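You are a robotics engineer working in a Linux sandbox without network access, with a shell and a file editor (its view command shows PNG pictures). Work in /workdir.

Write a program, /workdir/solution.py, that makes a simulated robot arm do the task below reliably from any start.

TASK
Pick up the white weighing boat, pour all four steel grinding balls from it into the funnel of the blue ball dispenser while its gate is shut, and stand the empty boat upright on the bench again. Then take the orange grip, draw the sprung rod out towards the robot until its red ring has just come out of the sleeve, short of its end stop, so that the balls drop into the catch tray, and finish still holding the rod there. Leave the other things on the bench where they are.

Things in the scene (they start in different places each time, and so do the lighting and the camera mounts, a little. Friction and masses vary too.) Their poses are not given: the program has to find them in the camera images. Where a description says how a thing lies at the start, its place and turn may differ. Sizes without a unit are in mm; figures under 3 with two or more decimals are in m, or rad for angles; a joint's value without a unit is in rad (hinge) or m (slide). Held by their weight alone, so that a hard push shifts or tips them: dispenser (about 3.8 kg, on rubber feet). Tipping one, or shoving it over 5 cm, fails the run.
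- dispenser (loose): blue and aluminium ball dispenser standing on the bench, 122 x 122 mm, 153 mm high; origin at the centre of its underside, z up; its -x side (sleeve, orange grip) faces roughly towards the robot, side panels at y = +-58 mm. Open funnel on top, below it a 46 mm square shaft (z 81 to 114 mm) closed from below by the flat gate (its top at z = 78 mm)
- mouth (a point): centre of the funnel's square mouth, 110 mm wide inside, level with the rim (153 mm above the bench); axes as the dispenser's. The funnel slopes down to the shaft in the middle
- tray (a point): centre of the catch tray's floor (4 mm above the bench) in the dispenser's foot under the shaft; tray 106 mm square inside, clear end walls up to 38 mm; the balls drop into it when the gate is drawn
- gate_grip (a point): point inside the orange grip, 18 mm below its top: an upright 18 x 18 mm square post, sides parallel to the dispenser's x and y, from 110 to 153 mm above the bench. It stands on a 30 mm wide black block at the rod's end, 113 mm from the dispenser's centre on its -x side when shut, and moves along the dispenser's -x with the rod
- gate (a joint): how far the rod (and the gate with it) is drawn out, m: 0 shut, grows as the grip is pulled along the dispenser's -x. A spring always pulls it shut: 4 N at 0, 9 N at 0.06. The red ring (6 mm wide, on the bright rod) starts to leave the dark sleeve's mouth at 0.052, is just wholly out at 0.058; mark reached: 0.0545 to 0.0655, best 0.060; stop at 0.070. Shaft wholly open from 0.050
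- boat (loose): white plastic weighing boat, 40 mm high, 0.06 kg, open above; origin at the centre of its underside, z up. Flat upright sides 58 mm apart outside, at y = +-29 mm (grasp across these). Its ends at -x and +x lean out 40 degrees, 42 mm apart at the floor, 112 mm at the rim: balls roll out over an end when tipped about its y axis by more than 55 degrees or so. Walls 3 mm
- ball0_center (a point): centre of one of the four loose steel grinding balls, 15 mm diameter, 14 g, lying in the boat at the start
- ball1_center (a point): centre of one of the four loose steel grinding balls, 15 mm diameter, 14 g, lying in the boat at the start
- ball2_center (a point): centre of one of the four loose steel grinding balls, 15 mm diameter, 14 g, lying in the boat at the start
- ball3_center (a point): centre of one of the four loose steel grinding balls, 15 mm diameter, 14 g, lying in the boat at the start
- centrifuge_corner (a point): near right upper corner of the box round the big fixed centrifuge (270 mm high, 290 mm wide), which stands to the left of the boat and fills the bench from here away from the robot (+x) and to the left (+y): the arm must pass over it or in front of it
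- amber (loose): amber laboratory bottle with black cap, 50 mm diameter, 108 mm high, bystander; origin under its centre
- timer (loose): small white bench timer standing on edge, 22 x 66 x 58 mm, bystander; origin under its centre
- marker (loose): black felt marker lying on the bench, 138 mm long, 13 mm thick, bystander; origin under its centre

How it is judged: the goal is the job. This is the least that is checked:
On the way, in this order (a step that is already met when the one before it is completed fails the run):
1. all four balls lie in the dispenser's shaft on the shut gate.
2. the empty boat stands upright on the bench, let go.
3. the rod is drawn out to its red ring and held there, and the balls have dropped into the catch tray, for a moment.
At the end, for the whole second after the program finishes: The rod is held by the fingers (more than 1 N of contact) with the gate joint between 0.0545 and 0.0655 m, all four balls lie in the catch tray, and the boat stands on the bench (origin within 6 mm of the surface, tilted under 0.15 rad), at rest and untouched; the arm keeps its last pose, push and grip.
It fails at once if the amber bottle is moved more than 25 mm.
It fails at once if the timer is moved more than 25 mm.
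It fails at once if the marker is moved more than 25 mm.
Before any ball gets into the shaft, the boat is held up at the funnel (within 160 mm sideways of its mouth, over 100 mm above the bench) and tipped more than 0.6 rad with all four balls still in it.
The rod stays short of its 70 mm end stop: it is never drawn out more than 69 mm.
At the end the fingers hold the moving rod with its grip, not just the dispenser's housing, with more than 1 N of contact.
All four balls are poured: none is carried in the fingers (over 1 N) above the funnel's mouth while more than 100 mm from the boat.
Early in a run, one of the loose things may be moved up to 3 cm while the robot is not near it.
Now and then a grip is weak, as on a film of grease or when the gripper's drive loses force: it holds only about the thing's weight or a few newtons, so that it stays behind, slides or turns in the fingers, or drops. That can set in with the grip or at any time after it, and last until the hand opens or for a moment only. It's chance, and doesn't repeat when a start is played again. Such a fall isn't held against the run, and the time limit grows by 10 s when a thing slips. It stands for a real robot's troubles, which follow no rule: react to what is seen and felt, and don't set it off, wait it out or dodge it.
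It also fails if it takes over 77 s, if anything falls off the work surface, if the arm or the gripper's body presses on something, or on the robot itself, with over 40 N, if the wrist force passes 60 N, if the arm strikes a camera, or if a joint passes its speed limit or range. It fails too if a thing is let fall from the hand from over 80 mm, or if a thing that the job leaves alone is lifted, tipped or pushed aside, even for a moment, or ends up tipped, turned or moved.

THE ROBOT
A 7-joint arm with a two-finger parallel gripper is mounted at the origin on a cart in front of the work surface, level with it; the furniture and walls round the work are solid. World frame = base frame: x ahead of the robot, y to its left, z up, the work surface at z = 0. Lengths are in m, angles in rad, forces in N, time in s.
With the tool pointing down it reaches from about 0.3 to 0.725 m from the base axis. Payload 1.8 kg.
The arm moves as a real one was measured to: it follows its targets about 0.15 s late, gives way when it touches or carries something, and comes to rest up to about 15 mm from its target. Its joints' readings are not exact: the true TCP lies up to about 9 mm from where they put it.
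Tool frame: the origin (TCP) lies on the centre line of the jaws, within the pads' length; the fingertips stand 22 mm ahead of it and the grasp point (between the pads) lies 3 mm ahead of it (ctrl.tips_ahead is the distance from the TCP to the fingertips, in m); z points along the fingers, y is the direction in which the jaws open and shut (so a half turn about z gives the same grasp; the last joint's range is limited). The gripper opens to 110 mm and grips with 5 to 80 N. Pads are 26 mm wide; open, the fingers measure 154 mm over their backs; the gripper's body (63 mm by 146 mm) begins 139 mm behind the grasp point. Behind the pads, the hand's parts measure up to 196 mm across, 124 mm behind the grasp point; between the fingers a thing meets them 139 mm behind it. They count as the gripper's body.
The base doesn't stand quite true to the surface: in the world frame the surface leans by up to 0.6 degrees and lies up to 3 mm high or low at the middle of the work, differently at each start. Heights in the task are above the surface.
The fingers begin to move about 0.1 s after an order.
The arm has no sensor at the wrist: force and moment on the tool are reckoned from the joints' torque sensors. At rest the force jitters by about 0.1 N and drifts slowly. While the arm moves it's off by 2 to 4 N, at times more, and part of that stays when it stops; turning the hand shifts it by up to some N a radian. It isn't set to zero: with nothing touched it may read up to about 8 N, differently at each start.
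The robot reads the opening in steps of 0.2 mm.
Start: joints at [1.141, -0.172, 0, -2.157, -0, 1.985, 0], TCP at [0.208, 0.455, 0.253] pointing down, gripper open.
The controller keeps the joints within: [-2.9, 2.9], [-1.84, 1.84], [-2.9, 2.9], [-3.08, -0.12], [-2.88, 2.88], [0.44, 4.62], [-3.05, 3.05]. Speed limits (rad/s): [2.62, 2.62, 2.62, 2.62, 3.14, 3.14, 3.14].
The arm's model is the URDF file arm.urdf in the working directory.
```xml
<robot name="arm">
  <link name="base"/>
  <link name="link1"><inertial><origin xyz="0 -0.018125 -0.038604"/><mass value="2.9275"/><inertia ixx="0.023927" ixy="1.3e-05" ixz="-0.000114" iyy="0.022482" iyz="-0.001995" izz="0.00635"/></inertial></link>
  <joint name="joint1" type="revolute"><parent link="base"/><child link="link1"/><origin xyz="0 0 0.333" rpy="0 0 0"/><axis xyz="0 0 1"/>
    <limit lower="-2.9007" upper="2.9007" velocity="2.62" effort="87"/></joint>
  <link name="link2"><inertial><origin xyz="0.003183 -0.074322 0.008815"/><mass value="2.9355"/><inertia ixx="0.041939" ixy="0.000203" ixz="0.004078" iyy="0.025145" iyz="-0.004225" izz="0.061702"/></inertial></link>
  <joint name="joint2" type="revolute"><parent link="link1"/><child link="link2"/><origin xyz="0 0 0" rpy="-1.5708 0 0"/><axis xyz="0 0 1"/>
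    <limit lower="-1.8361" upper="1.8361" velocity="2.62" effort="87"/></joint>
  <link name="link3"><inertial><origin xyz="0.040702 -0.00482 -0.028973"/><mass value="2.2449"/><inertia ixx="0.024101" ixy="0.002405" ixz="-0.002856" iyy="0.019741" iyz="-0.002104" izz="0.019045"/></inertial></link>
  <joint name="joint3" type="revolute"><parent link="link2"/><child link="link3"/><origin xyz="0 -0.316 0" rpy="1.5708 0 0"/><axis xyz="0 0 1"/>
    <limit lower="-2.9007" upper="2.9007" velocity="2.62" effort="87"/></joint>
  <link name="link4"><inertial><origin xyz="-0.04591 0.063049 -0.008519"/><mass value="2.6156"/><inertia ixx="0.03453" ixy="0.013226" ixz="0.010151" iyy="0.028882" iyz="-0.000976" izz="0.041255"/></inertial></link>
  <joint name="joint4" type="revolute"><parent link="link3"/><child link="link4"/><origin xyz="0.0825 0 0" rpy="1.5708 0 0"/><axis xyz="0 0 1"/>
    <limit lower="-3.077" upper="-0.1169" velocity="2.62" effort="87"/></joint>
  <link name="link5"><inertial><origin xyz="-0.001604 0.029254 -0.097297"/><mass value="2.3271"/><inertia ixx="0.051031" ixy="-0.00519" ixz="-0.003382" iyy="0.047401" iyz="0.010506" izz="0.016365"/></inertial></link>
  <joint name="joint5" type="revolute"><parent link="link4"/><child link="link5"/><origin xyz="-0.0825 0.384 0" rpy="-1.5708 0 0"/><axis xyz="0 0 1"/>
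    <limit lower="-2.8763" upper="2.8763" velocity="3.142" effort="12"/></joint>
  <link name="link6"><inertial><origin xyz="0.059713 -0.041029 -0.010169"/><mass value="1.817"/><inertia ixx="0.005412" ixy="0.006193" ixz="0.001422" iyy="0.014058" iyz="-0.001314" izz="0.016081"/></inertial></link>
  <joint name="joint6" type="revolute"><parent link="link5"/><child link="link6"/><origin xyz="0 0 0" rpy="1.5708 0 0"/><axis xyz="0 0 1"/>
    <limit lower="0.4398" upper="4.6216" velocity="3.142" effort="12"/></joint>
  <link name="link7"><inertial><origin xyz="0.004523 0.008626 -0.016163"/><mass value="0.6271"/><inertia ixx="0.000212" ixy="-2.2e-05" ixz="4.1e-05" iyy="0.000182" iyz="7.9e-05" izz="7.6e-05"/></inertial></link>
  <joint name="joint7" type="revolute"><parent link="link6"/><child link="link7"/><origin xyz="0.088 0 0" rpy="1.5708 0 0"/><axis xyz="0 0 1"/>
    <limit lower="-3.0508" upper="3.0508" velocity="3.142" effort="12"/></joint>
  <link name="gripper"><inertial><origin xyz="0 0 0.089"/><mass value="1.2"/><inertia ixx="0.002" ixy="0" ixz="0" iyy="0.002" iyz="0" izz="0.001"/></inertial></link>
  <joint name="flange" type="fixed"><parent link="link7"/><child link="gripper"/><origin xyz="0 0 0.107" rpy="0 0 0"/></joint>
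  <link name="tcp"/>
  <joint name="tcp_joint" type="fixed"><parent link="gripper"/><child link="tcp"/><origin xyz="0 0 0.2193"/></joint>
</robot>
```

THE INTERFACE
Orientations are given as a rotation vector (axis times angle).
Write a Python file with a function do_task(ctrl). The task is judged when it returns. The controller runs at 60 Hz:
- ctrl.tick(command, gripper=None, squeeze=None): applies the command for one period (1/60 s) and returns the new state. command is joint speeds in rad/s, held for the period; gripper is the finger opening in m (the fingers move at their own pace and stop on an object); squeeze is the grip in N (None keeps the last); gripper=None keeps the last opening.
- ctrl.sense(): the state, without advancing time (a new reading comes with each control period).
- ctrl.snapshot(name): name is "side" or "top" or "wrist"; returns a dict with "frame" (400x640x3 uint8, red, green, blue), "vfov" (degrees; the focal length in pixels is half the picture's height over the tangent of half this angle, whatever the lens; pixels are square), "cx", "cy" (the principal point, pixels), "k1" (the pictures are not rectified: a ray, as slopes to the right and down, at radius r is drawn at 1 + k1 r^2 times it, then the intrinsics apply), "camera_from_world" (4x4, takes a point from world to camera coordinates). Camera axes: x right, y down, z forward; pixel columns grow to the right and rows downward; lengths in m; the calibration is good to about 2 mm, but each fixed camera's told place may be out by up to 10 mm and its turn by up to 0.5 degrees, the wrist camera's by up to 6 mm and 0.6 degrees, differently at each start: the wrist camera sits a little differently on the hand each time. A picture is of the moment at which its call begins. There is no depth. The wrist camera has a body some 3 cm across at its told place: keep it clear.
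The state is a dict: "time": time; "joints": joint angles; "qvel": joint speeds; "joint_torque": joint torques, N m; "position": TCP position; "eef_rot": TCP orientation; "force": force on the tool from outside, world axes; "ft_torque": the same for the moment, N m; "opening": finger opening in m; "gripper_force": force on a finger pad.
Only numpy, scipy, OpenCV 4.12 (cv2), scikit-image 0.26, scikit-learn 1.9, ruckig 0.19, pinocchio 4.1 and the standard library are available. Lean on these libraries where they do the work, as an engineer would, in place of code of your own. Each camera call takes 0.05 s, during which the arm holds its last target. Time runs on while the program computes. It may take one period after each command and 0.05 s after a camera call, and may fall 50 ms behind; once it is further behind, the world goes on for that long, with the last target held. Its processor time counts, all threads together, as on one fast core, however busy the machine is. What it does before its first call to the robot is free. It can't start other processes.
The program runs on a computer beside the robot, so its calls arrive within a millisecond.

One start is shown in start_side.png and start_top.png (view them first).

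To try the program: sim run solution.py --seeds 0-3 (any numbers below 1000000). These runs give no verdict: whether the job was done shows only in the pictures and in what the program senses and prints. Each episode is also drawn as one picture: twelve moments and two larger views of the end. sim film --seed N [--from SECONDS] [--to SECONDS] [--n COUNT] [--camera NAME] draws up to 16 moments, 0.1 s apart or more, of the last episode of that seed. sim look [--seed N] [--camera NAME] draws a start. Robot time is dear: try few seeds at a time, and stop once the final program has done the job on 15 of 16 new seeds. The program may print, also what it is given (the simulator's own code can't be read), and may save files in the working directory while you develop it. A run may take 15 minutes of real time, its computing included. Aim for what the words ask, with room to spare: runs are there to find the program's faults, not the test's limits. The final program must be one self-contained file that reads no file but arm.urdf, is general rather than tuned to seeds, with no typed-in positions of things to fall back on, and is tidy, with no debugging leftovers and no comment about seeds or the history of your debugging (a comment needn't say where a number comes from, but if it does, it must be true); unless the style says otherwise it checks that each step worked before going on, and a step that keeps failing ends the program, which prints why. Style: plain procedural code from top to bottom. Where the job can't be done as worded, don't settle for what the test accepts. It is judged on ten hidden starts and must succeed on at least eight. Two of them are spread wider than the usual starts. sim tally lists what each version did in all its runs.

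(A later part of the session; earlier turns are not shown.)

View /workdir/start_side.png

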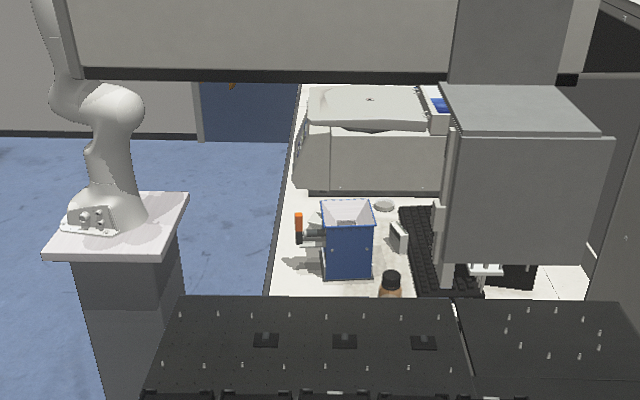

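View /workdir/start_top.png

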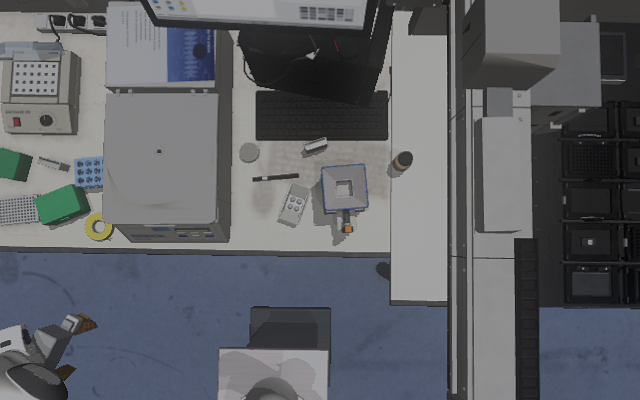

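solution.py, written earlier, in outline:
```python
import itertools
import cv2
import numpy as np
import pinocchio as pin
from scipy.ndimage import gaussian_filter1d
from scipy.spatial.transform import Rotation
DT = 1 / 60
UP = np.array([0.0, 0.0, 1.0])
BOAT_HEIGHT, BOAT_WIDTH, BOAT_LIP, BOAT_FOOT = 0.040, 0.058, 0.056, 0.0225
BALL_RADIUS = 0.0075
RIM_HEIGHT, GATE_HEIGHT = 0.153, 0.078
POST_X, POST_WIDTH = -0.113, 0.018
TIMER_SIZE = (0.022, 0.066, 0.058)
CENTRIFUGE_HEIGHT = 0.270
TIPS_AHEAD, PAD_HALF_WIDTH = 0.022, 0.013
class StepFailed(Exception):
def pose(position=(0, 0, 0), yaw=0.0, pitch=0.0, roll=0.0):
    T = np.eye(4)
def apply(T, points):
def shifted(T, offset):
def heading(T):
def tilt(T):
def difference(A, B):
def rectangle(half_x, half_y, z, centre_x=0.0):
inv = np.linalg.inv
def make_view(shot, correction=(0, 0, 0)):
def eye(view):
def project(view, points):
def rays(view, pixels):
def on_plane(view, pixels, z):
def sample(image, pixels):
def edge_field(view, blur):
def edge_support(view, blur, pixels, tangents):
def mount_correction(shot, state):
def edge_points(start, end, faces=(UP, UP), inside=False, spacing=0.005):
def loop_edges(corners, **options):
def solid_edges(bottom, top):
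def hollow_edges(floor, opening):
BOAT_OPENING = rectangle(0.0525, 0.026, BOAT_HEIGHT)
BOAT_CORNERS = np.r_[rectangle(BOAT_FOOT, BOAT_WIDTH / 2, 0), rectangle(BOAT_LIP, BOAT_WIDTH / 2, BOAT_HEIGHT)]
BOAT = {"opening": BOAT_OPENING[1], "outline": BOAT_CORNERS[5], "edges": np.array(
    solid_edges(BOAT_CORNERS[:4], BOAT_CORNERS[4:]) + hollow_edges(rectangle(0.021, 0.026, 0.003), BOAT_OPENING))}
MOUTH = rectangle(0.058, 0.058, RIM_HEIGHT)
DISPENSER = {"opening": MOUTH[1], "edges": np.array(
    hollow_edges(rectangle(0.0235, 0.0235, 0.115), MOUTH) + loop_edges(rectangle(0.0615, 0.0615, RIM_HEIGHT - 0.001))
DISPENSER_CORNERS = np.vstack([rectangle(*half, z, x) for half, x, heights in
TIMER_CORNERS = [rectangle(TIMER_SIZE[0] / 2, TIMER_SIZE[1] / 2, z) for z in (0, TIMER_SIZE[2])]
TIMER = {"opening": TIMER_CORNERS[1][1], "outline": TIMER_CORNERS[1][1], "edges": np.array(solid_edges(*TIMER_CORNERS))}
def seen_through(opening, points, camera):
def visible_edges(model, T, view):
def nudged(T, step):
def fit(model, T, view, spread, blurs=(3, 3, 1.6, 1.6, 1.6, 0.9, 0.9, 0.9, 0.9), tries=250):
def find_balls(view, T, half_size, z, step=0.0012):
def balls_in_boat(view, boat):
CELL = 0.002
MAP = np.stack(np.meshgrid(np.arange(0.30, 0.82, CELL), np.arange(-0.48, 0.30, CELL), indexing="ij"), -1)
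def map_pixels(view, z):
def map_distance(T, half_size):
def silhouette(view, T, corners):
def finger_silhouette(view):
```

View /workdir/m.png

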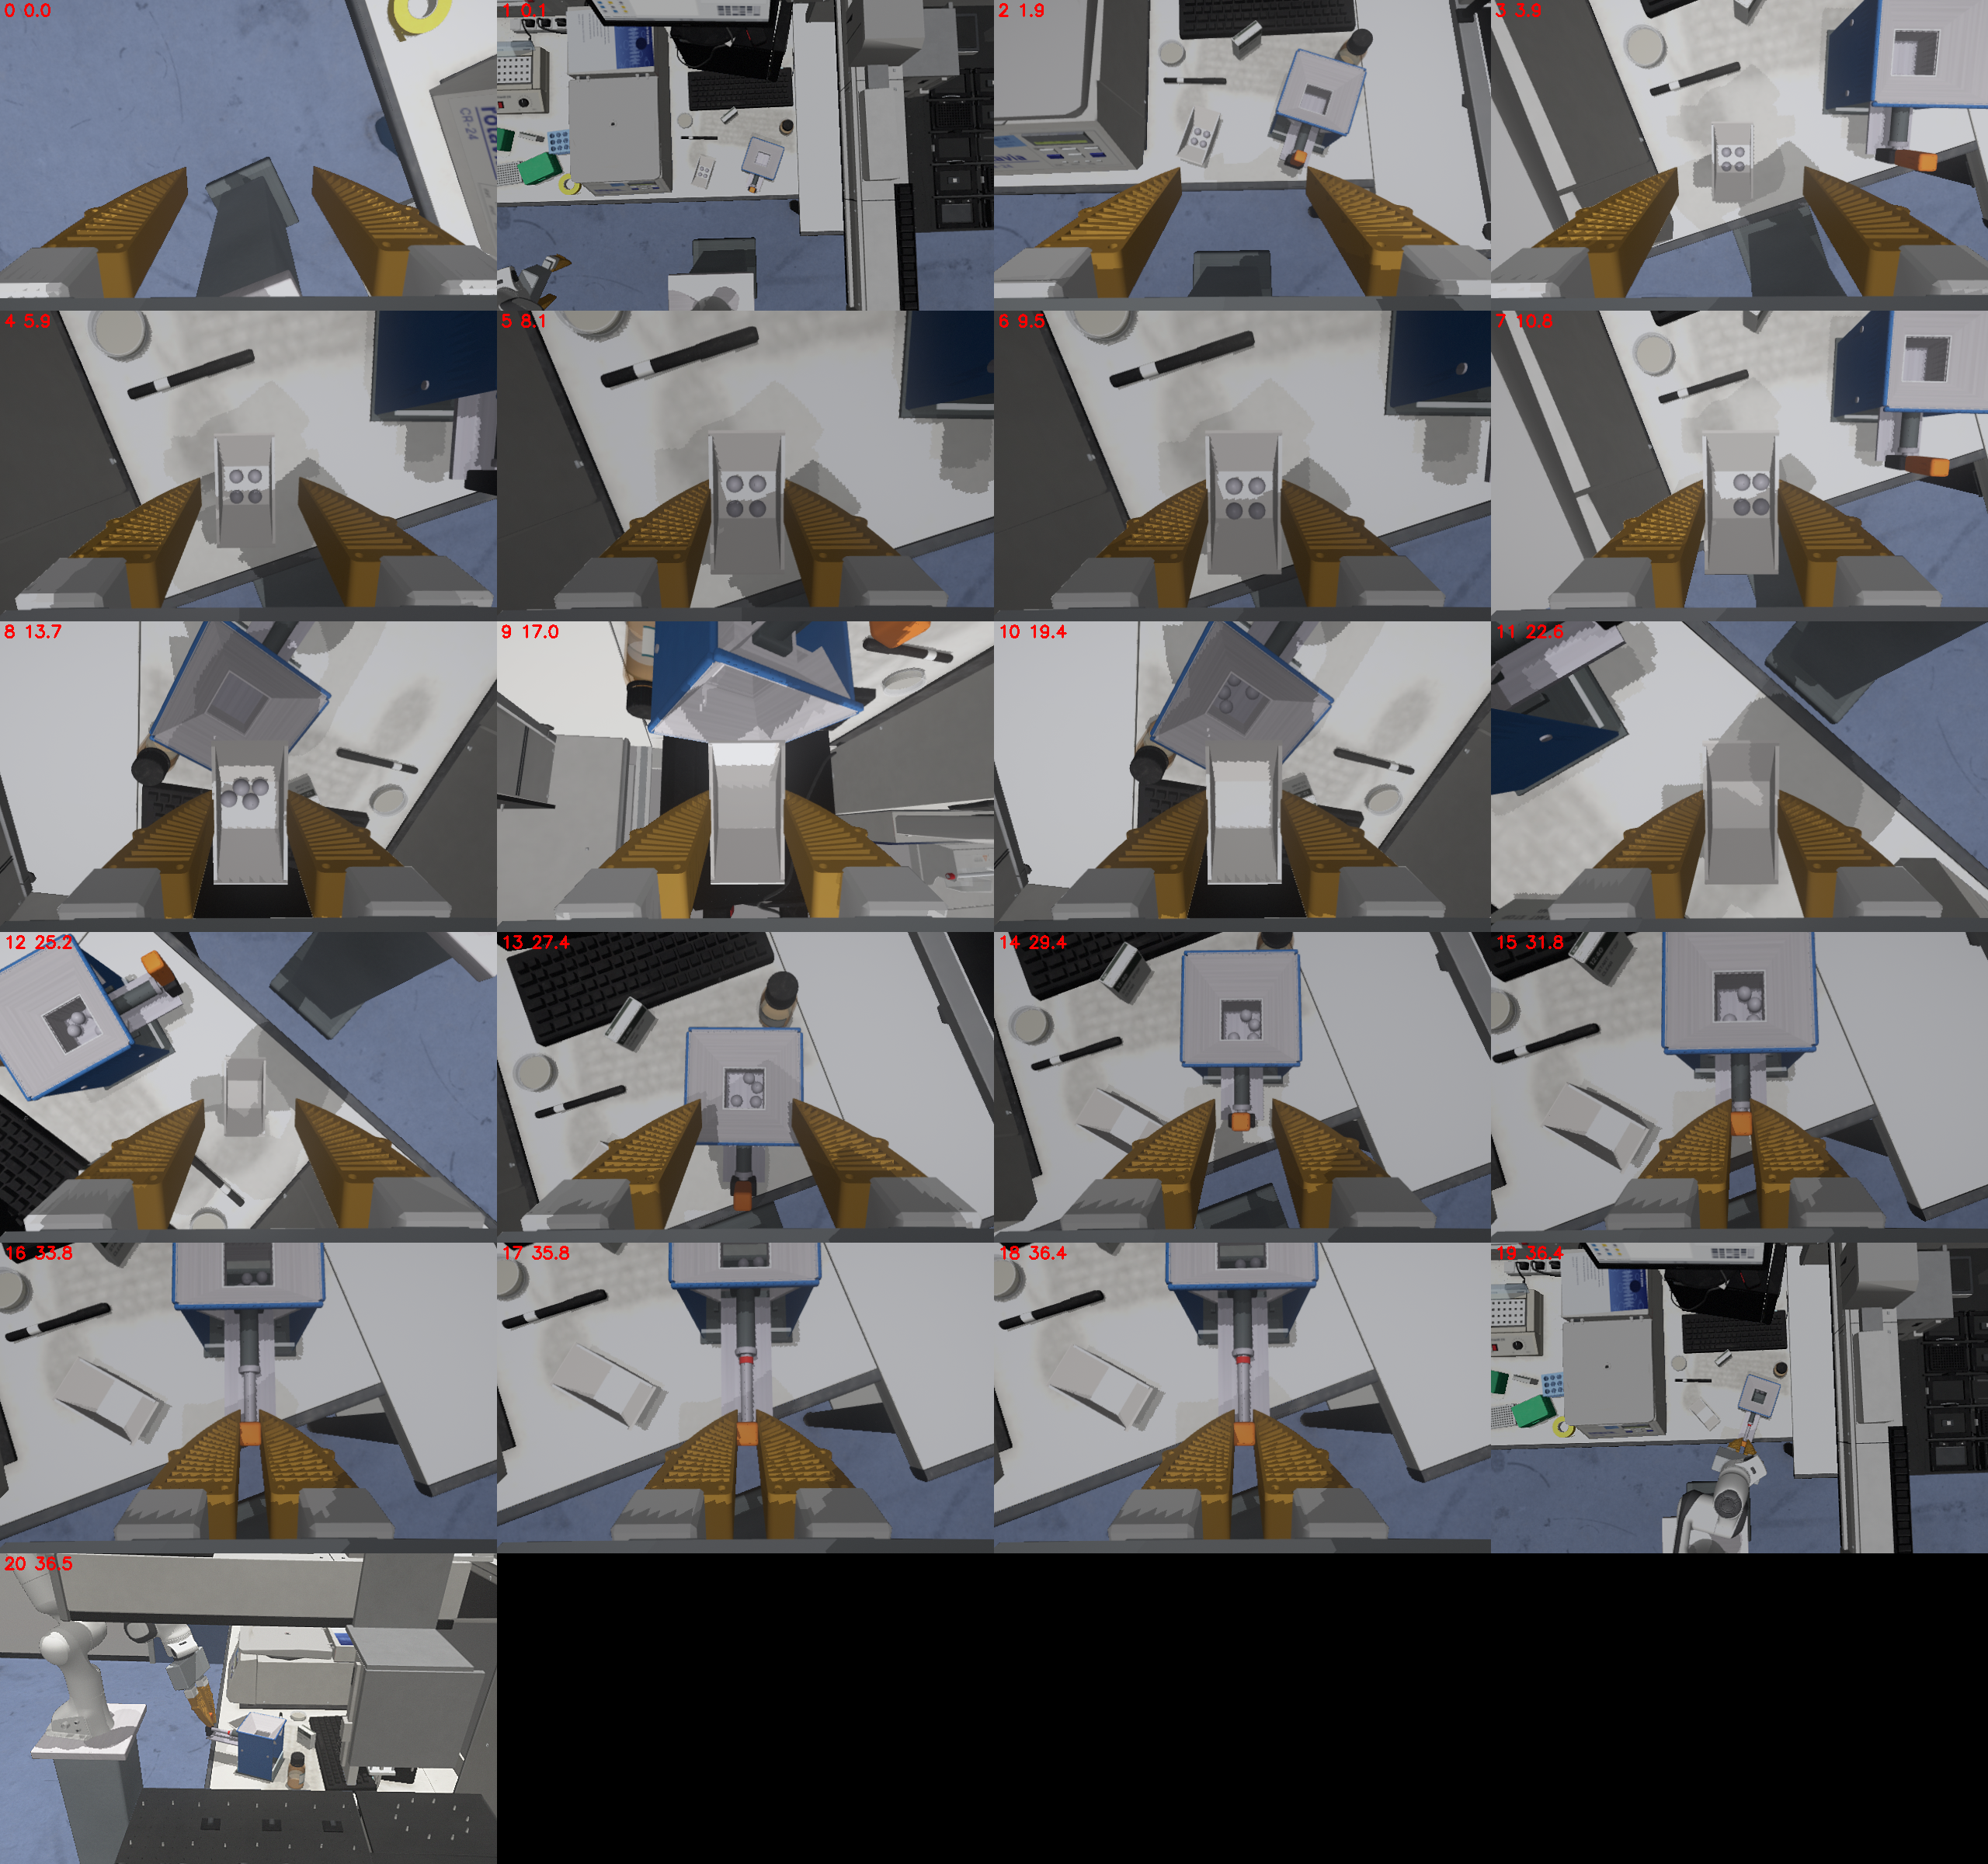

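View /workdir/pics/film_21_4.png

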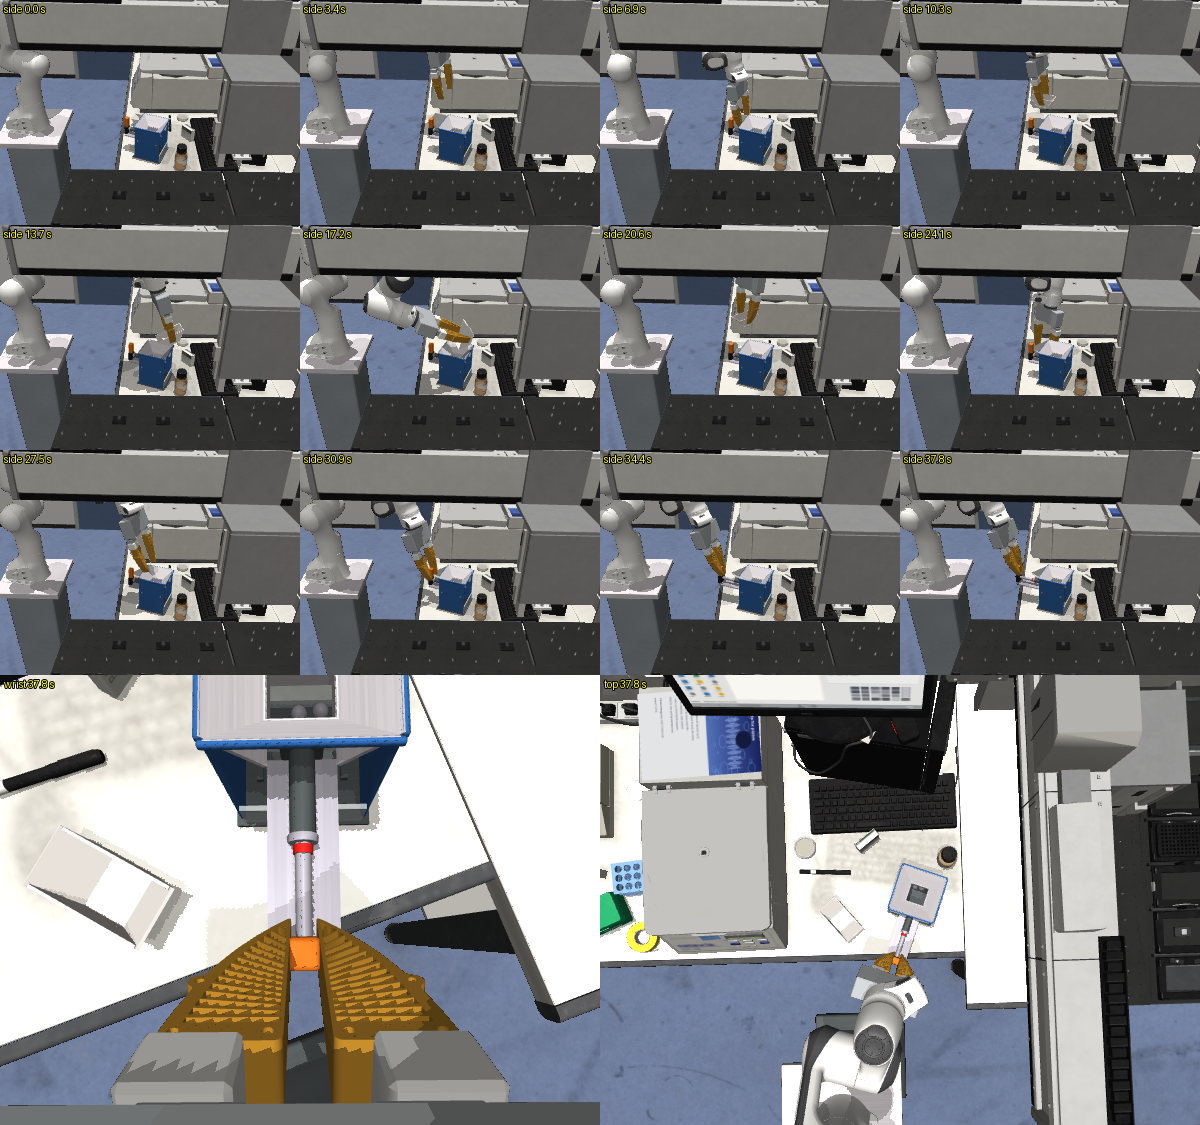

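```bash
cd /workdir; cat > t7.py <<'E'
import pickle,sys
from solution import *
np.set_printoptions(precision=4,suppress=True,linewidth=200)
log,P=pickle.load(open('data/r_4.pkl','rb'))
z=lambda i:cv2.resize(P[i][2]['frame'][0:280,250:390,::-1],None,fx=4,fy=4,interpolation=cv2.INTER_CUBIC)
cv2.imwrite('m.png',np.hstack([z(15),z(16),z(18)]))
c=mount_correction(P[0][2],P[0][1]);print(c)
d=pose((.5942,-.2141,.0006),-.33)
d,s=refit_dispenser(d,make_view(P[14][2],c))
for i in (15,16,17,18):
    v=make_view(P[i][2],c);d2,s=fit(DISPENSER,d,v,(.002,.002,.002,0,0,.01))
    h=cv2.cvtColor(v['frame'],cv2.COLOR_RGB2HSV);m=cv2.inRange(h,(8,130,150),(20,255,255));m[:,:300]=0;m[:,340:]=0
    r=(v['frame'][...,0]>1.7*v['frame'][...,1].astype(float)+10)&(v['frame'][...,2]>.6*v['frame'][...,1]);r[:,:300]=0;r[:,340:]=0;r[200:]=0
    print(i,(inv(d)@d2)[:3,3],s,apply(inv(d2),on_plane(v,np.argwhere(m)[:,::-1].mean(0),d2[2,3]+.153)),(inv(d)@tool_pose(P[i][1]))[:3,3],r.sum(), np.percentile(apply(inv(d2),on_plane(v,np.argwhere(r)[:,::-1],d2[2,3]+.105))[:,0],[2,98]) if r.any() else 0)
for c,g,s in log[::12]:
    if 5.5<s['time']<10 or 22<s['time']<25 or s['time']>29: print('%.2f'%s['time'],s['position'],s['force'].round(1),round(s['opening'],4),round(s['gripper_force'],1))
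E
python t7.py
```

View /workdir/m.png

```text
[-0.0001 -0.0014  0.0031]
15 [0.0002 0.0019 0.001 ] 0.3474717598994283 [-0.1153  0.0002  0.153 ] [-0.1149  0.0006  0.1411] 0 0
16 [0.0012 0.0029 0.0003] 0.2317900963784661 [-0.1602  0.0004  0.153 ] [-0.1591  0.0011  0.1412] 0 0
17 [0.0018 0.0028 0.0007] 0.20231092683840612 [-0.1777  0.0001  0.153 ] [-0.1761  0.0009  0.1415] 139 [-0.1129 -0.1073]
18 [0.0017 0.0027 0.0007] 0.20717803841803165 [-0.1762 -0.0002  0.153 ] [-0.1749  0.0008  0.1415] 141 [-0.1116 -0.106 ]
5.58 [0.5381 0.0109 0.0911] [-2.3  4.3 -1.9] 0.086 0.0
5.78 [0.5365 0.0106 0.0915] [-3.   4.8 -2.5] 0.086 0.0
6.03 [0.5357 0.0115 0.0924] [-2.5  4.5 -2.3] 0.086 0.0
6.23 [0.5352 0.0116 0.092 ] [-2.1  3.6 -1.6] 0.086 0.0
6.43 [0.532  0.0148 0.0873] [-3.5  2.8 -0.2] 0.086 0.0
6.63 [0.5306 0.0173 0.0674] [-2.8  2.5 -0.2] 0.086 0.0
6.83 [0.5338 0.0158 0.0436] [-2.7  4.6 -0.8] 0.086 0.0
7.03 [0.5376 0.0162 0.0377] [-3.7  3.2 -1.3] 0.086 0.0
7.23 [0.5388 0.0166 0.0385] [-2.4  3.6 -0.9] 0.086 0.0
7.43 [0.5384 0.0159 0.0382] [-2.1  4.1 -1.2] 0.086 0.0
7.63 [0.5369 0.0162 0.0372] [-2.7  3.7 -2.5] 0.086 0.0
7.83 [0.5368 0.0163 0.0371] [-2.4  3.9 -2.7] 0.077 0.0
8.03 [0.5367 0.0163 0.0371] [-2.5  4.4 -2. ] 0.0564 30.0
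8.28 [0.5367 0.0163 0.0371] [-2.5  4.4 -1.9] 0.0564 30.0
8.48 [0.5368 0.0163 0.0372] [-2.8  4.4 -4.2] 0.0564 30.0
8.68 [0.5405 0.0171 0.045 ] [-2.5  3.7 -4.8] 0.0564 30.0
8.88 [0.5399 0.0174 0.061 ] [-1.8  3.9 -1.3] 0.0564 30.0
9.08 [0.5349 0.0172 0.0606] [-2.4  3.1 -2.2] 0.0564 30.0
9.28 [0.532  0.0171 0.058 ] [-2.7  4.2 -1.7] 0.0564 30.0
9.48 [0.5331 0.0171 0.0585] [-2.8  4.1 -0.9] 0.0564 30.0
9.73 [0.5345 0.0168 0.0574] [-2.5  3.2 -2.8] 0.0564 30.0
9.93 [0.5407 0.0174 0.0634] [-3.6  3.9 -4.4] 0.0564 30.0
22.13 [ 0.5317 -0.0142  0.0997] [ 1.6  0.9 -2.9] 0.0564 30.0
22.33 [ 0.5361 -0.0136  0.0699] [ 2.5  2.5 -2.6] 0.0564 30.0
22.53 [ 0.5368 -0.0129  0.0576] [ 2.1  2.4 -2.6] 0.0564 30.0
22.78 [ 0.5377 -0.015   0.0577] [ 2.2  2.4 -2.4] 0.0564 30.0
22.98 [ 0.5377 -0.0138  0.0577] [ 3.   1.8 -2.7] 0.0564 30.0
23.18 [ 0.536  -0.0137  0.055 ] [ 2.2  2.3 -0.3] 0.0564 30.0
23.38 [ 0.5353 -0.0138  0.043 ] [ 1.8  1.2 -2.6] 0.0564 30.0
23.58 [ 0.5369 -0.0142  0.0379] [ 2.3  1.8 -1.6] 0.0564 30.0
23.78 [ 0.5372 -0.0143  0.038 ] [ 1.6  1.7 -1.6] 0.0791 0.0
23.98 [ 0.5373 -0.0143  0.038 ] [ 1.5  1.8 -1.4] 0.0801 0.0
24.18 [ 0.5382 -0.0143  0.0386] [ 1.   2.2 -1.6] 0.0801 0.0
24.38 [ 0.5504 -0.0164  0.0639] [ 2.3  2.7 -4.7] 0.0801 0.0
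24.58 [ 0.5462 -0.0197  0.1431] [ 2.8  3.5 -1.5] 0.0801 0.0
24.78 [ 0.5331 -0.0149  0.202 ] [ 1.6  1.8 -0.2] 0.0801 0.0
24.98 [ 0.5344 -0.0142  0.2133] [ 1.3  2.3 -1.7] 0.0801 0.0
29.08 [ 0.4861 -0.1784  0.2015] [-4.2  4.6 -2. ] 0.05 0.0
29.28 [ 0.486  -0.1784  0.2011] [-4.   4.2 -2.9] 0.05 0.0
29.53 [ 0.4846 -0.178   0.1998] [-4.6  3.8 -2.6] 0.05 0.0
29.73 [ 0.4845 -0.1779  0.1995] [-4.7  3.6 -3.1] 0.05 0.0
29.93 [ 0.4798 -0.1763  0.1871] [-3.8  3.  -0.6] 0.05 0.0
30.13 [ 0.4796 -0.1752  0.1611] [-3.2  4.5 -1.3] 0.05 0.0
30.33 [ 0.483  -0.176   0.1417] [-3.6  5.2 -4.4] 0.05 0.0
30.53 [ 0.487  -0.1772  0.1408] [-4.2  5.4 -2.6] 0.05 0.0
30.73 [ 0.4867 -0.177   0.1403] [-3.2  6.  -2.7] 0.05 0.0
30.93 [ 0.4867 -0.1767  0.14  ] [-3.5  5.3 -3. ] 0.05 0.0
31.13 [ 0.4869 -0.1767  0.1404] [-3.8  4.6 -3.5] 0.05 0.0
31.33 [ 0.4864 -0.1763  0.1413] [-3.6  4.1 -3.2] 0.05 0.0
31.53 [ 0.4859 -0.176   0.1417] [-3.9  3.3 -2.6] 0.05 0.0
31.73 [ 0.486  -0.1754  0.1417] [-2.9  2.6 -2.7] 0.016 50.2
31.98 [ 0.486  -0.1754  0.1417] [-2.9  2.6 -2.8] 0.016 50.2
32.18 [ 0.486  -0.1753  0.1417] [-2.2  2.1 -3.1] 0.016 50.2
32.38 [ 0.4853 -0.175   0.1415] [ 0.7  0.1 -4.6] 0.016 50.2
32.58 [ 0.4761 -0.1717  0.1415] [ 3.7 -0.6 -4.2] 0.016 50.3
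32.78 [ 0.4613 -0.1664  0.1415] [ 2.8 -1.2 -4.5] 0.016 50.4
32.98 [ 0.4507 -0.1625  0.1417] [ 3.5 -1.3 -6.7] 0.016 50.3
33.18 [ 0.4455 -0.1606  0.1417] [ 3.8 -1.2 -6.1] 0.016 50.3
33.38 [ 0.4446 -0.1602  0.1418] [ 4.  -0.6 -6.6] 0.016 50.3
33.58 [ 0.4446 -0.1602  0.1418] [ 4.1 -0.3 -6.6] 0.016 50.3
33.78 [ 0.4446 -0.1602  0.1418] [ 4.7 -0.6 -6.5] 0.016 50.3
34.03 [ 0.4441 -0.1601  0.1418] [ 4.8 -0.1 -6.8] 0.016 50.3
34.23 [ 0.4439 -0.16    0.1418] [ 4.8 -0.3 -7. ] 0.016 50.3
34.43 [ 0.4402 -0.1588  0.1418] [ 4.6  0.2 -6.6] 0.016 50.3
34.63 [ 0.4314 -0.1557  0.1419] [ 5.3 -0.1 -6.6] 0.016 50.3
34.83 [ 0.4271 -0.1542  0.142 ] [ 5.7  0.1 -9.2] 0.016 50.3
35.03 [ 0.4271 -0.1542  0.142 ] [ 5.9 -0.1 -9.2] 0.016 50.3
35.23 [ 0.4272 -0.1542  0.142 ] [ 5.4  0.1 -9.4] 0.016 50.3
35.43 [ 0.4273 -0.1543  0.1421] [  5.5   0.  -10.7] 0.016 50.3
35.63 [ 0.4275 -0.1544  0.1421] [  5.3   0.9 -10.9] 0.016 50.3
35.88 [ 0.4289 -0.155   0.1421] [ 4.6  3.2 -9.4] 0.016 50.3
36.08 [ 0.4295 -0.1552  0.1421] [ 5.1  3.5 -9.4] 0.016 50.3
36.28 [ 0.4295 -0.1552  0.1421] [ 5.1  3.6 -9.5] 0.016 50.3
```

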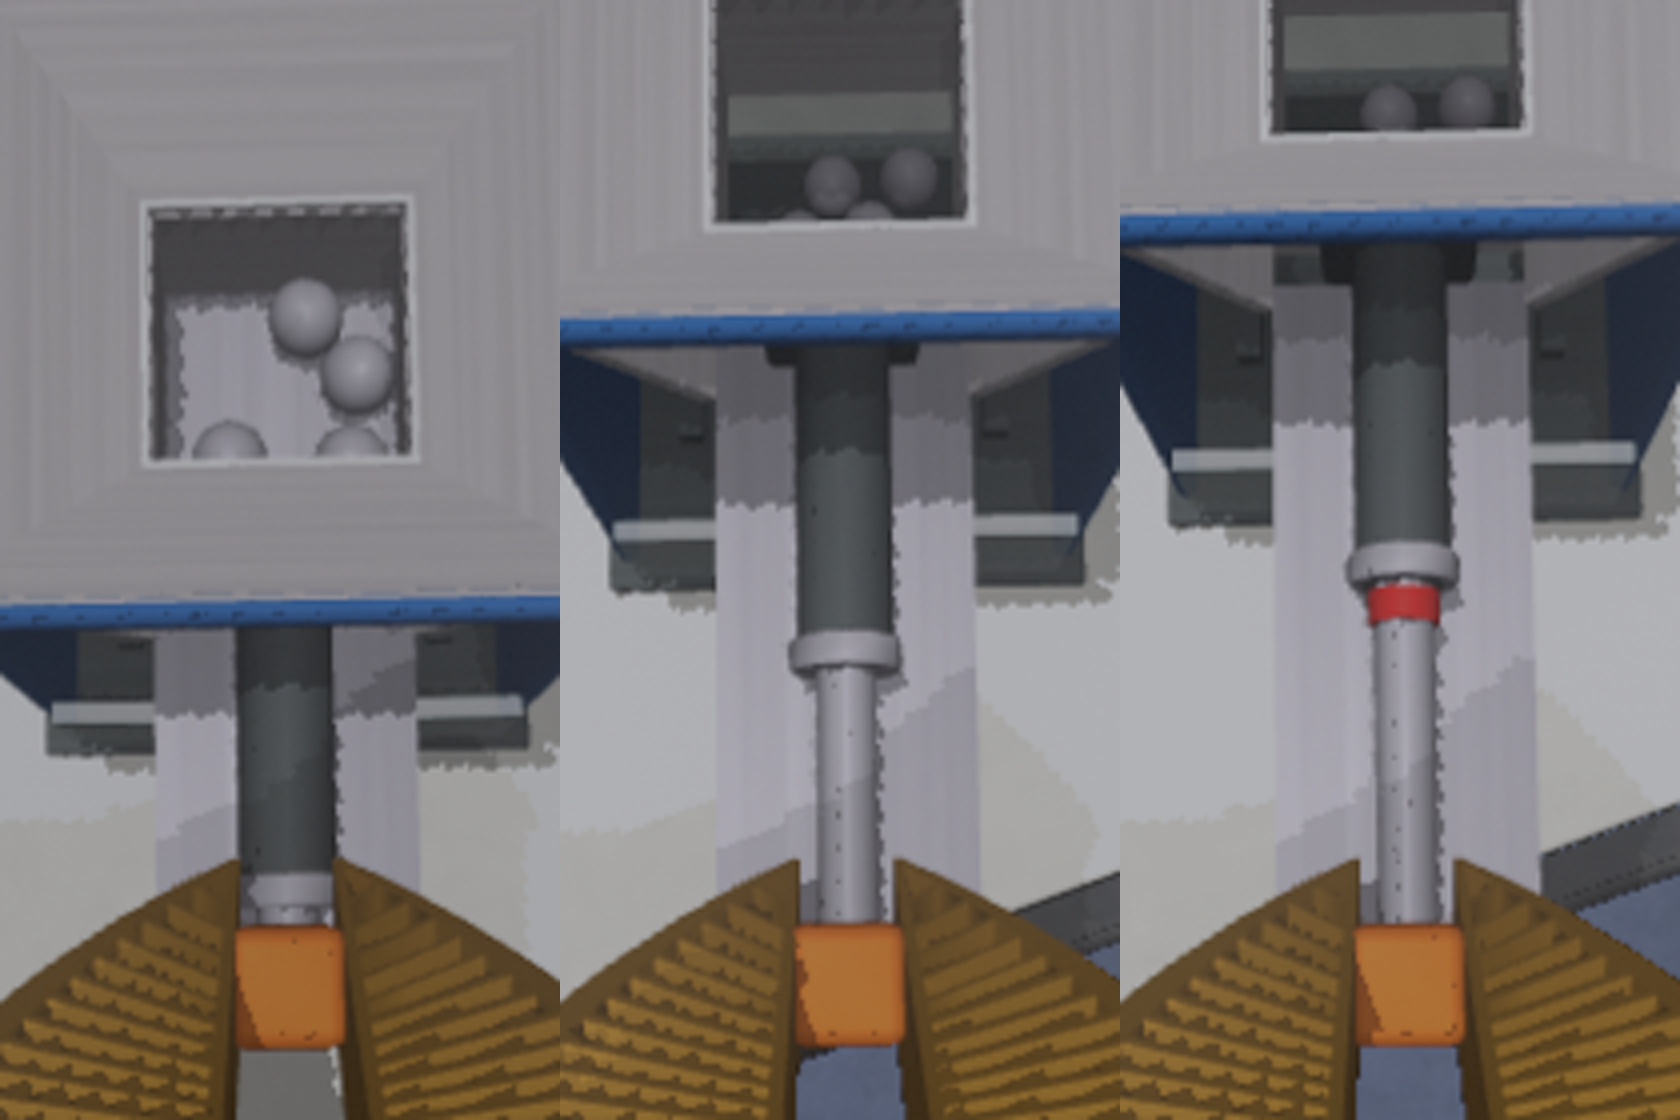

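```bash
cd /workdir; cat > t8.py <<'E'
import pickle,sys
from solution import *
from scipy.optimize import least_squares
np.set_printoptions(precision=3,suppress=True,linewidth=200)
log,P=pickle.load(open('data/r_4.pkl','rb'))
k=np.round(np.array([s['time'] for _,_,s in log])*60).astype(int);N=k[-1]+1
q=np.array([np.interp(np.arange(N),k,[s['joints'][j] for _,_,s in log]) for j in range(7)]).T
v=np.array([np.interp(np.arange(N),k,[s['qvel'][j] for _,_,s in log]) for j in range(7)]).T
c=np.zeros((N,7));c[k]=[x[0] for x in log];qt=P[0][1]['joints']+np.cumsum(c,0)/60
a=gaussian_filter1d(v,1,axis=0,order=1)*60
n=31*60;I=np.arange(20,n)
J=np.array([pin.computeFrameJacobian(ROBOT,DATA,x,TCP,pin.LOCAL_WORLD_ALIGNED).copy() for x in q[I]])
for off in (0,.11,.2193):
  Jo=J.copy()
  for i,x in enumerate(q[I]):
    r=-off*tool_at(x)[:3,2];Jo[i,:3]+=np.cross(J[i,3:].T,r).T
  tau=np.array([pin.rnea(ROBOT,DATA,q[i],v[i],a[i])-pin.computeGeneralizedGravity(ROBOT,DATA,q[i]) for i in I])
  JP=Jo[:,:3].transpose(0,2,1)@Jo[:,:3];JR=Jo[:,3:].transpose(0,2,1)@Jo[:,3:]
  mv=lambda A,x:(A@x[...,None])[...,0]
  for dl in (0,1,2,3,4,5,6):
    e=qt[I-dl]-q[I];mov=np.abs(v[I])>.03
    cols=[mv(JP,e),mv(JR,e),-mv(JP,v[I]),-mv(JR,v[I])]
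    for X in (e,-v[I],-np.sign(v[I]),np.ones_like(e),-a[I]):
        cols+=[X*np.eye(7)[j] for j in range(7)]
    A=np.stack([x[mov] for x in cols],1);x=np.linalg.lstsq(A,tau[mov],rcond=None)[0]
    print(off,dl,np.std(A@x-tau[mov]).round(3),np.std(tau[mov]).round(2),x[:4],x[4:11],x[11:18]);
    if dl in(1,3):print('      ',x[18:25],x[25:32],x[32:])
E
python t8.py
```

```text
0 0 0.605 1.27 [ 8.44  -0.251  1.481 -0.145] [-12.643  -3.513  -2.565 -14.692  -1.389  -1.842  -0.505] [-1.035 -0.27   1.277 -2.666 -0.237 -0.276 -0.016]
0 1 0.608 1.27 [ 7.399 -0.118  1.18  -0.12 ] [-12.224  -3.297  -1.605 -14.72   -1.402  -1.915  -0.581] [-0.73  -0.202  1.327 -2.536 -0.216 -0.256 -0.024]
       [-0.333 -0.132 -0.214 -0.332  0.012 -0.053 -0.029] [ 0.191 -0.465  0.046 -1.588 -0.084 -0.149 -0.092] [-1.648 -1.482 -2.103 -0.58  -0.062  0.005 -0.004]
0 2 0.61 1.27 [ 6.463  0.033  0.891 -0.096] [-11.418  -3.112  -0.64  -14.538  -1.396  -1.923  -0.665] [-0.383 -0.139  1.362 -2.359 -0.192 -0.226 -0.031]
0 3 0.613 1.27 [ 5.637  0.199  0.616 -0.073] [-10.27   -2.956   0.307 -14.136  -1.382  -1.876  -0.756] [-0.02  -0.081  1.379 -2.144 -0.169 -0.192 -0.038]
       [-0.326 -0.125 -0.18  -0.297  0.012 -0.052 -0.018] [ 0.116 -0.437  0.088 -1.512 -0.056 -0.165 -0.07 ] [-1.595 -1.467 -2.094 -0.514 -0.054  0.014 -0.004]
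0 4 0.616 1.27 [ 4.956  0.375  0.354 -0.053] [ -8.824  -2.833   1.229 -13.493  -1.362  -1.776  -0.852] [ 0.337 -0.028  1.378 -1.895 -0.145 -0.154 -0.043]
0 5 0.619 1.27 [ 4.424  0.553  0.11  -0.038] [ -7.178  -2.747   2.084 -12.68   -1.347  -1.646  -0.951] [ 0.66   0.021  1.357 -1.631 -0.123 -0.118 -0.046]
0 6 0.621 1.27 [ 4.003  0.737 -0.126 -0.028] [ -5.327  -2.677   2.913 -11.747  -1.335  -1.491  -1.054] [ 0.941  0.068  1.318 -1.367 -0.103 -0.086 -0.046]
0.11 0 0.604 1.27 [ 9.523 -0.165  2.748 -0.128] [-14.932  -3.797  -3.631 -15.054  -1.851  -2.125  -0.542] [-1.715 -0.427  0.638 -2.717 -0.304 -0.287 -0.027]
0.11 1 0.607 1.27 [ 7.856 -0.04   2.39  -0.105] [-14.854  -3.457  -2.611 -15.285  -1.919  -2.253  -0.615] [-1.419 -0.339  0.691 -2.626 -0.285 -0.27  -0.033]
       [-0.352 -0.142 -0.204 -0.356 -0.011 -0.079 -0.026] [ 0.193 -0.482 -0.04  -1.616 -0.135 -0.174 -0.085] [-1.699 -1.486 -2.119 -0.592 -0.062  0.006 -0.005]
0.11 2 0.61 1.27 [ 6.365  0.104  2.06  -0.083] [-14.331  -3.161  -1.574 -15.293  -1.973  -2.311  -0.698] [-1.061 -0.26   0.734 -2.481 -0.262 -0.243 -0.04 ]
0.11 3 0.613 1.27 [ 5.058  0.264  1.759 -0.063] [-13.396  -2.906  -0.546 -15.058  -2.022  -2.307  -0.788] [-0.67  -0.189  0.761 -2.288 -0.237 -0.209 -0.045]
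       [-0.353 -0.134 -0.167 -0.325 -0.012 -0.078 -0.015] [ 0.106 -0.452 -0.003 -1.545 -0.117 -0.191 -0.065] [-1.643 -1.471 -2.112 -0.527 -0.053  0.016 -0.005]
0.11 4 0.616 1.27 [ 3.983  0.437  1.478 -0.045] [-12.089  -2.702   0.471 -14.55   -2.068  -2.242  -0.886] [-0.269 -0.125  0.775 -2.05  -0.21  -0.171 -0.05 ]
0.11 5 0.619 1.27 [ 3.139  0.615  1.223 -0.031] [-10.519  -2.551   1.426 -13.841  -2.117  -2.136  -0.989] [ 0.109 -0.068  0.771 -1.789 -0.183 -0.132 -0.052]
0.11 6 0.622 1.27 [ 2.475  0.803  0.976 -0.022] [ -8.686  -2.43    2.362 -12.98   -2.168  -1.998  -1.098] [ 0.454 -0.015  0.751 -1.519 -0.154 -0.096 -0.052]
0.2193 0 0.604 1.27 [ 7.385  0.031  3.322 -0.085] [-17.398  -3.566  -3.737 -15.84   -1.158  -1.935  -0.614] [-2.228 -0.524  0.132 -2.887 -0.187 -0.207 -0.051]
0.2193 1 0.606 1.27 [ 5.324  0.112  2.991 -0.073] [-17.506  -3.127  -2.811 -16.258  -1.243  -2.09   -0.666] [-1.928 -0.432  0.165 -2.825 -0.182 -0.199 -0.051]
       [-0.403 -0.145 -0.182 -0.383 -0.005 -0.088 -0.019] [ 0.144 -0.503 -0.129 -1.617 -0.085 -0.176 -0.071] [-1.752 -1.486 -2.134 -0.611 -0.051  0.012 -0.006]
0.2193 2 0.609 1.27 [ 3.506  0.209  2.709 -0.061] [-17.138  -2.744  -1.864 -16.44   -1.333  -2.193  -0.726] [-1.559 -0.351  0.19  -2.701 -0.176 -0.182 -0.051]
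0.2193 3 0.612 1.27 [ 1.934  0.323  2.469 -0.049] [-16.331  -2.414  -0.913 -16.36   -1.432  -2.246  -0.794] [-1.148 -0.281  0.205 -2.521 -0.167 -0.157 -0.051]
       [-0.412 -0.136 -0.145 -0.358 -0.006 -0.088 -0.012] [ 0.066 -0.474 -0.095 -1.554 -0.078 -0.185 -0.058] [-1.688 -1.472 -2.128 -0.541 -0.047  0.02  -0.005]
0.2193 4 0.615 1.27 [ 0.652  0.456  2.258 -0.038] [-15.124  -2.149   0.044 -15.984  -1.544  -2.246  -0.872] [-0.721 -0.22   0.212 -2.288 -0.158 -0.126 -0.052]
0.2193 5 0.617 1.27 [-0.347  0.602  2.076 -0.029] [-13.63   -1.95    0.961 -15.384  -1.669  -2.205  -0.958] [-0.308 -0.168  0.205 -2.024 -0.145 -0.094 -0.051]
0.2193 6 0.62 1.27 [-1.122  0.765  1.901 -0.023] [-11.846  -1.791   1.878 -14.61   -1.808  -2.129  -1.054] [ 0.077 -0.12   0.186 -1.744 -0.13  -0.062 -0.049]
```

```bash
cd /workdir; cat > t9.py <<'E'
exec(open('t8.py').read().split('J=np.array')[0])
e=(qt-q)[I];V=v[I];A_=a[I]
Ma=np.array([pin.rnea(ROBOT,DATA,q[i],v[i],a[i])-pin.computeGeneralizedGravity(ROBOT,DATA,q[i]) for i in I])
for j in range(7):
    m=np.abs(V[:,j])>.02
    for name,X in (('diag',np.c_[V[:,j],np.sign(V[:,j]),np.ones(len(V)),A_[:,j]]),('Ma',np.c_[V[:,j],np.sign(V[:,j]),np.ones(len(V)),A_[:,j],Ma[:,j]]),('full',np.c_[V,np.tanh(V/.01),np.ones(len(V)),A_[:,j],Ma[:,j]])):
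        x=np.linalg.lstsq(X[m],e[m,j],rcond=None)[0];print(j+1,name,(np.std(X[m]@x-e[m,j])*1000).round(1),(x*1000).round(1))
E
python t9.py
```

```text
1 diag 9.6 [145.9  10.5   5.2  12.9]
1 Ma 9.4 [143.5  11.    5.1  16.7  -2.5]
1 full 5.0 [182.1  -8.9 -52.3  12.5   6.2  13.6   3.6   8.4  -1.4  -5.9   1.6  -1.6  -0.9   0.2   7.6  14.7  -0.7]
2 diag 73.5 [  75.9   33.2 -229.3   27.4]
2 Ma 72.5 [  73.5   34.6 -230.    48.9  -15.1]
2 full 55.7 [-283.3  248.   107.6 -135.7   -6.1 -131.1    1.3   29.5   11.3  -25.9   23.8  -11.8   27.   -10.1 -237.9   41.4   -9.3]
3 diag 25.7 [-26.9  19.7 -53.4  14.9]
3 Ma 25.7 [-27.   19.7 -53.4  15.1  -0.1]
3 full 14.4 [-156.6    9.3  224.   -29.3   -6.   -26.2   -3.    11.2   -1.     2.6    7.8    3.4    8.2   -4.   -59.9   22.2   -7.7]
4 diag 29.4 [174.3  13.6 -82.1  19.9]
4 Ma 25.5 [178.   15.  -83.7  25.2 -15.8]
4 full 19.5 [-62.9  18.3  41.  129.7  12.9 -14.4   7.1  11.7  12.9  -5.5  12.8  -4.1  -3.5   0.2 -83.6  24.  -11.7]
5 diag 25.9 [175.5   9.7 -67.7  11.4]
5 Ma 25.8 [175.9   9.4 -67.4  10.2  31.2]
5 full 12.1 [-109.3   25.6   56.6  -17.5  159.2  -20.8    7.3    5.5  -10.9   -7.8   -3.3   16.3    7.1   -4.1  -78.9   14.1  -62.3]
6 diag 22.4 [141.8  38.1 -55.5  12.4]
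6 Ma 21.3 [141.7  39.1 -57.   10.2 -61.5]
6 full 9.5 [-55.8 -22.5   1.   -2.9 -14.7 146.9  -5.1   6.1  -3.9  -0.2  -5.5   0.   32.8   1.7 -57.8  10.8 -15.3]
7 diag 42.3 [ 176.4   27.1 -112.8   13. ]
7 Ma 42.1 [  177.8    25.7  -112.9    14.2 -1483.7]
7 full 16.7 [ -166.1    24.6   -47.9   -13.1    15.9   -30.2   194.9    16.9    -8.2     1.6    -2.6   -16.6     9.1    14.2  -118.     15.1 -1477.9]
```

```bash
cd /workdir; sed -i 's/c=np.zeros((N,7));c\[k\]=\[x\[0\] for x in log\];qt=P\[0\]\[1\]\[.joints.\]+np.cumsum(c,0)\/60/qt=P[0][1]["joints"]+np.cumsum([x[0] for x in log],0)\/60;qt=qt[np.clip(np.searchsorted(k,np.arange(N),"right")-1,0,None)];print(np.unique(np.diff(k),return_counts=True),(qt-q)[::60])/' t8.py; python t9.py
```

```text
(array([ 0,  1,  2,  4, 25, 30]), array([  31, 2003,   30,   14,    1,    1])) [[-0.    -0.    -0.    -0.    -0.     0.    -0.   ]
 [-0.176 -0.217 -0.026 -0.173 -0.081  0.11   0.094]
 [ 0.026  0.012 -0.024  0.02  -0.018 -0.003 -0.001]
 [-0.034  0.313  0.067  0.177  0.101  0.018  0.101]
 [-0.006 -0.022  0.007 -0.015  0.009  0.002 -0.001]
 [-0.029  0.064  0.02  -0.008  0.019  0.107  0.006]
 [-0.011 -0.02   0.011 -0.023  0.018  0.024 -0.009]
 [-0.02   0.002  0.02   0.003  0.026  0.016 -0.029]
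 [-0.016 -0.008  0.015 -0.008  0.026  0.005 -0.029]
 [-0.018 -0.002  0.017 -0.006  0.004 -0.012 -0.017]
 [-0.025 -0.128  0.024  0.003 -0.026 -0.152 -0.005]
 [-0.018  0.01   0.016  0.023 -0.002 -0.026 -0.012]
 [-0.068  0.085  0.024  0.127  0.072 -0.101  0.223]
 [-0.013 -0.021  0.004 -0.045  0.031  0.1    0.185]
 [-0.006 -0.02   0.006 -0.024 -0.009  0.034  0.002]
 [-0.038 -0.051  0.044 -0.077  0.224  0.085 -0.218]
 [-0.014 -0.029 -0.019 -0.035  0.103 -0.092 -0.117]
 [-0.003 -0.02  -0.003 -0.014  0.024 -0.025 -0.025]
 [ 0.027  0.059 -0.022  0.097 -0.321 -0.031  0.323]
 [-0.001 -0.025 -0.004 -0.01   0.007 -0.024 -0.003]
 [ 0.053 -0.049  0.011 -0.011 -0.125 -0.12   0.049]
 [ 0.     0.02   0.005  0.028 -0.008 -0.027  0.009]
 [ 0.02   0.032 -0.024 -0.046 -0.033  0.118  0.037]
 [ 0.015  0.003 -0.015 -0.009 -0.023  0.029  0.023]
 [ 0.016  0.003 -0.016  0.    -0.023  0.021  0.024]
 [ 0.002  0.03  -0.008  0.044  0.023 -0.048 -0.025]
 [-0.006 -0.089 -0.021 -0.12  -0.074  0.133 -0.329]
 [-0.002 -0.003 -0.016 -0.016  0.097  0.046 -0.205]
 [-0.037 -0.181  0.034 -0.185 -0.045  0.052  0.049]
 [-0.005  0.006  0.005  0.007 -0.024 -0.009  0.029]
 [ 0.001  0.056 -0.    -0.023 -0.013  0.105  0.025]
 [ 0.007 -0.026 -0.005 -0.023  0.023  0.023 -0.009]
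 [ 0.007 -0.024 -0.008 -0.021  0.024  0.019 -0.018]
 [-0.018 -0.066  0.021 -0.045 -0.019 -0.024  0.037]
 [-0.011 -0.048  0.012 -0.012 -0.015 -0.066  0.04 ]
 [-0.012 -0.038  0.011 -0.007 -0.013 -0.064  0.041]
 [-0.01  -0.019  0.006  0.007 -0.01  -0.059  0.037]]
1 diag 9.5 [137.1  11.8  -2.5  12.9]
1 Ma 9.3 [134.4  12.3  -2.6  17.3  -2.8]
1 full 4.3 [174.8  -8.5 -52.7  11.4   6.7  12.7   4.6   9.5  -1.4  -6.1   0.8  -2.5  -0.7  -0.3   0.   15.2  -1.1]
2 diag 14.4 [162.4  17.   -7.4  21.4]
2 Ma 14.4 [162.4  17.   -7.4  21.8  -0.3]
2 full 7.8 [-15.7 129.6  82.   38.6 -10.7  -6.5 -10.4   3.3  18.   -0.6   0.7   7.9   0.8   5.1  -6.7  24.7  -2.3]
3 diag 11.8 [47.  19.4  3.8 11.4]
3 Ma 11.8 [47.5 19.3  3.8 10.5  0.5]
3 full 4.8 [-57.    1.9 153.5   4.5  -1.   -1.6  -1.9  -2.5  -0.9  12.5  -0.6   1.8   1.6  -1.4  -0.7  14.   -2.2]
4 diag 19.0 [209.3   9.   -2.3  18.2]
4 Ma 17.4 [211.3   9.7  -3.2  21.   -8.3]
4 full 9.0 [ 28.7  -1.   13.3 164.6   7.8   5.4   0.3   0.7  14.2   2.3   7.6   2.5 -10.4   5.4  -2.   20.9  -8.4]
5 diag 6.1 [169.2  20.    3.1  10.7]
5 Ma 6.1 [169.   20.1   3.   11.2 -11.6]
5 full 3.7 [-12.1   1.1   7.   -2.3 167.    3.2   4.5  -1.6  -0.   -0.5  -1.2  18.7  -1.   -5.1   1.8  11.9 -19.5]
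6 diag 15.4 [149.2  33.3   0.3  12.1]
6 Ma 14.8 [149.1  33.9  -0.6  10.7 -38. ]
6 full 6.6 [  3.2 -26.7 -34.3   7.9  -8.3 160.2  -3.2   1.9  -2.5   3.7  -5.    0.6  29.7   0.   -0.3  10.9 -14.8]
7 diag 16.5 [180.5  20.   -1.2  11.7]
7 Ma 16.3 [179.7  20.8  -1.1  11.1 803.6]
7 full 5.1 [-27.6  -7.4 -71.3   3.3  24.   -1.1 193.4   1.6  -0.6   2.6   3.8 -11.8   2.9  15.3  -0.6  11.5 570.1]
```

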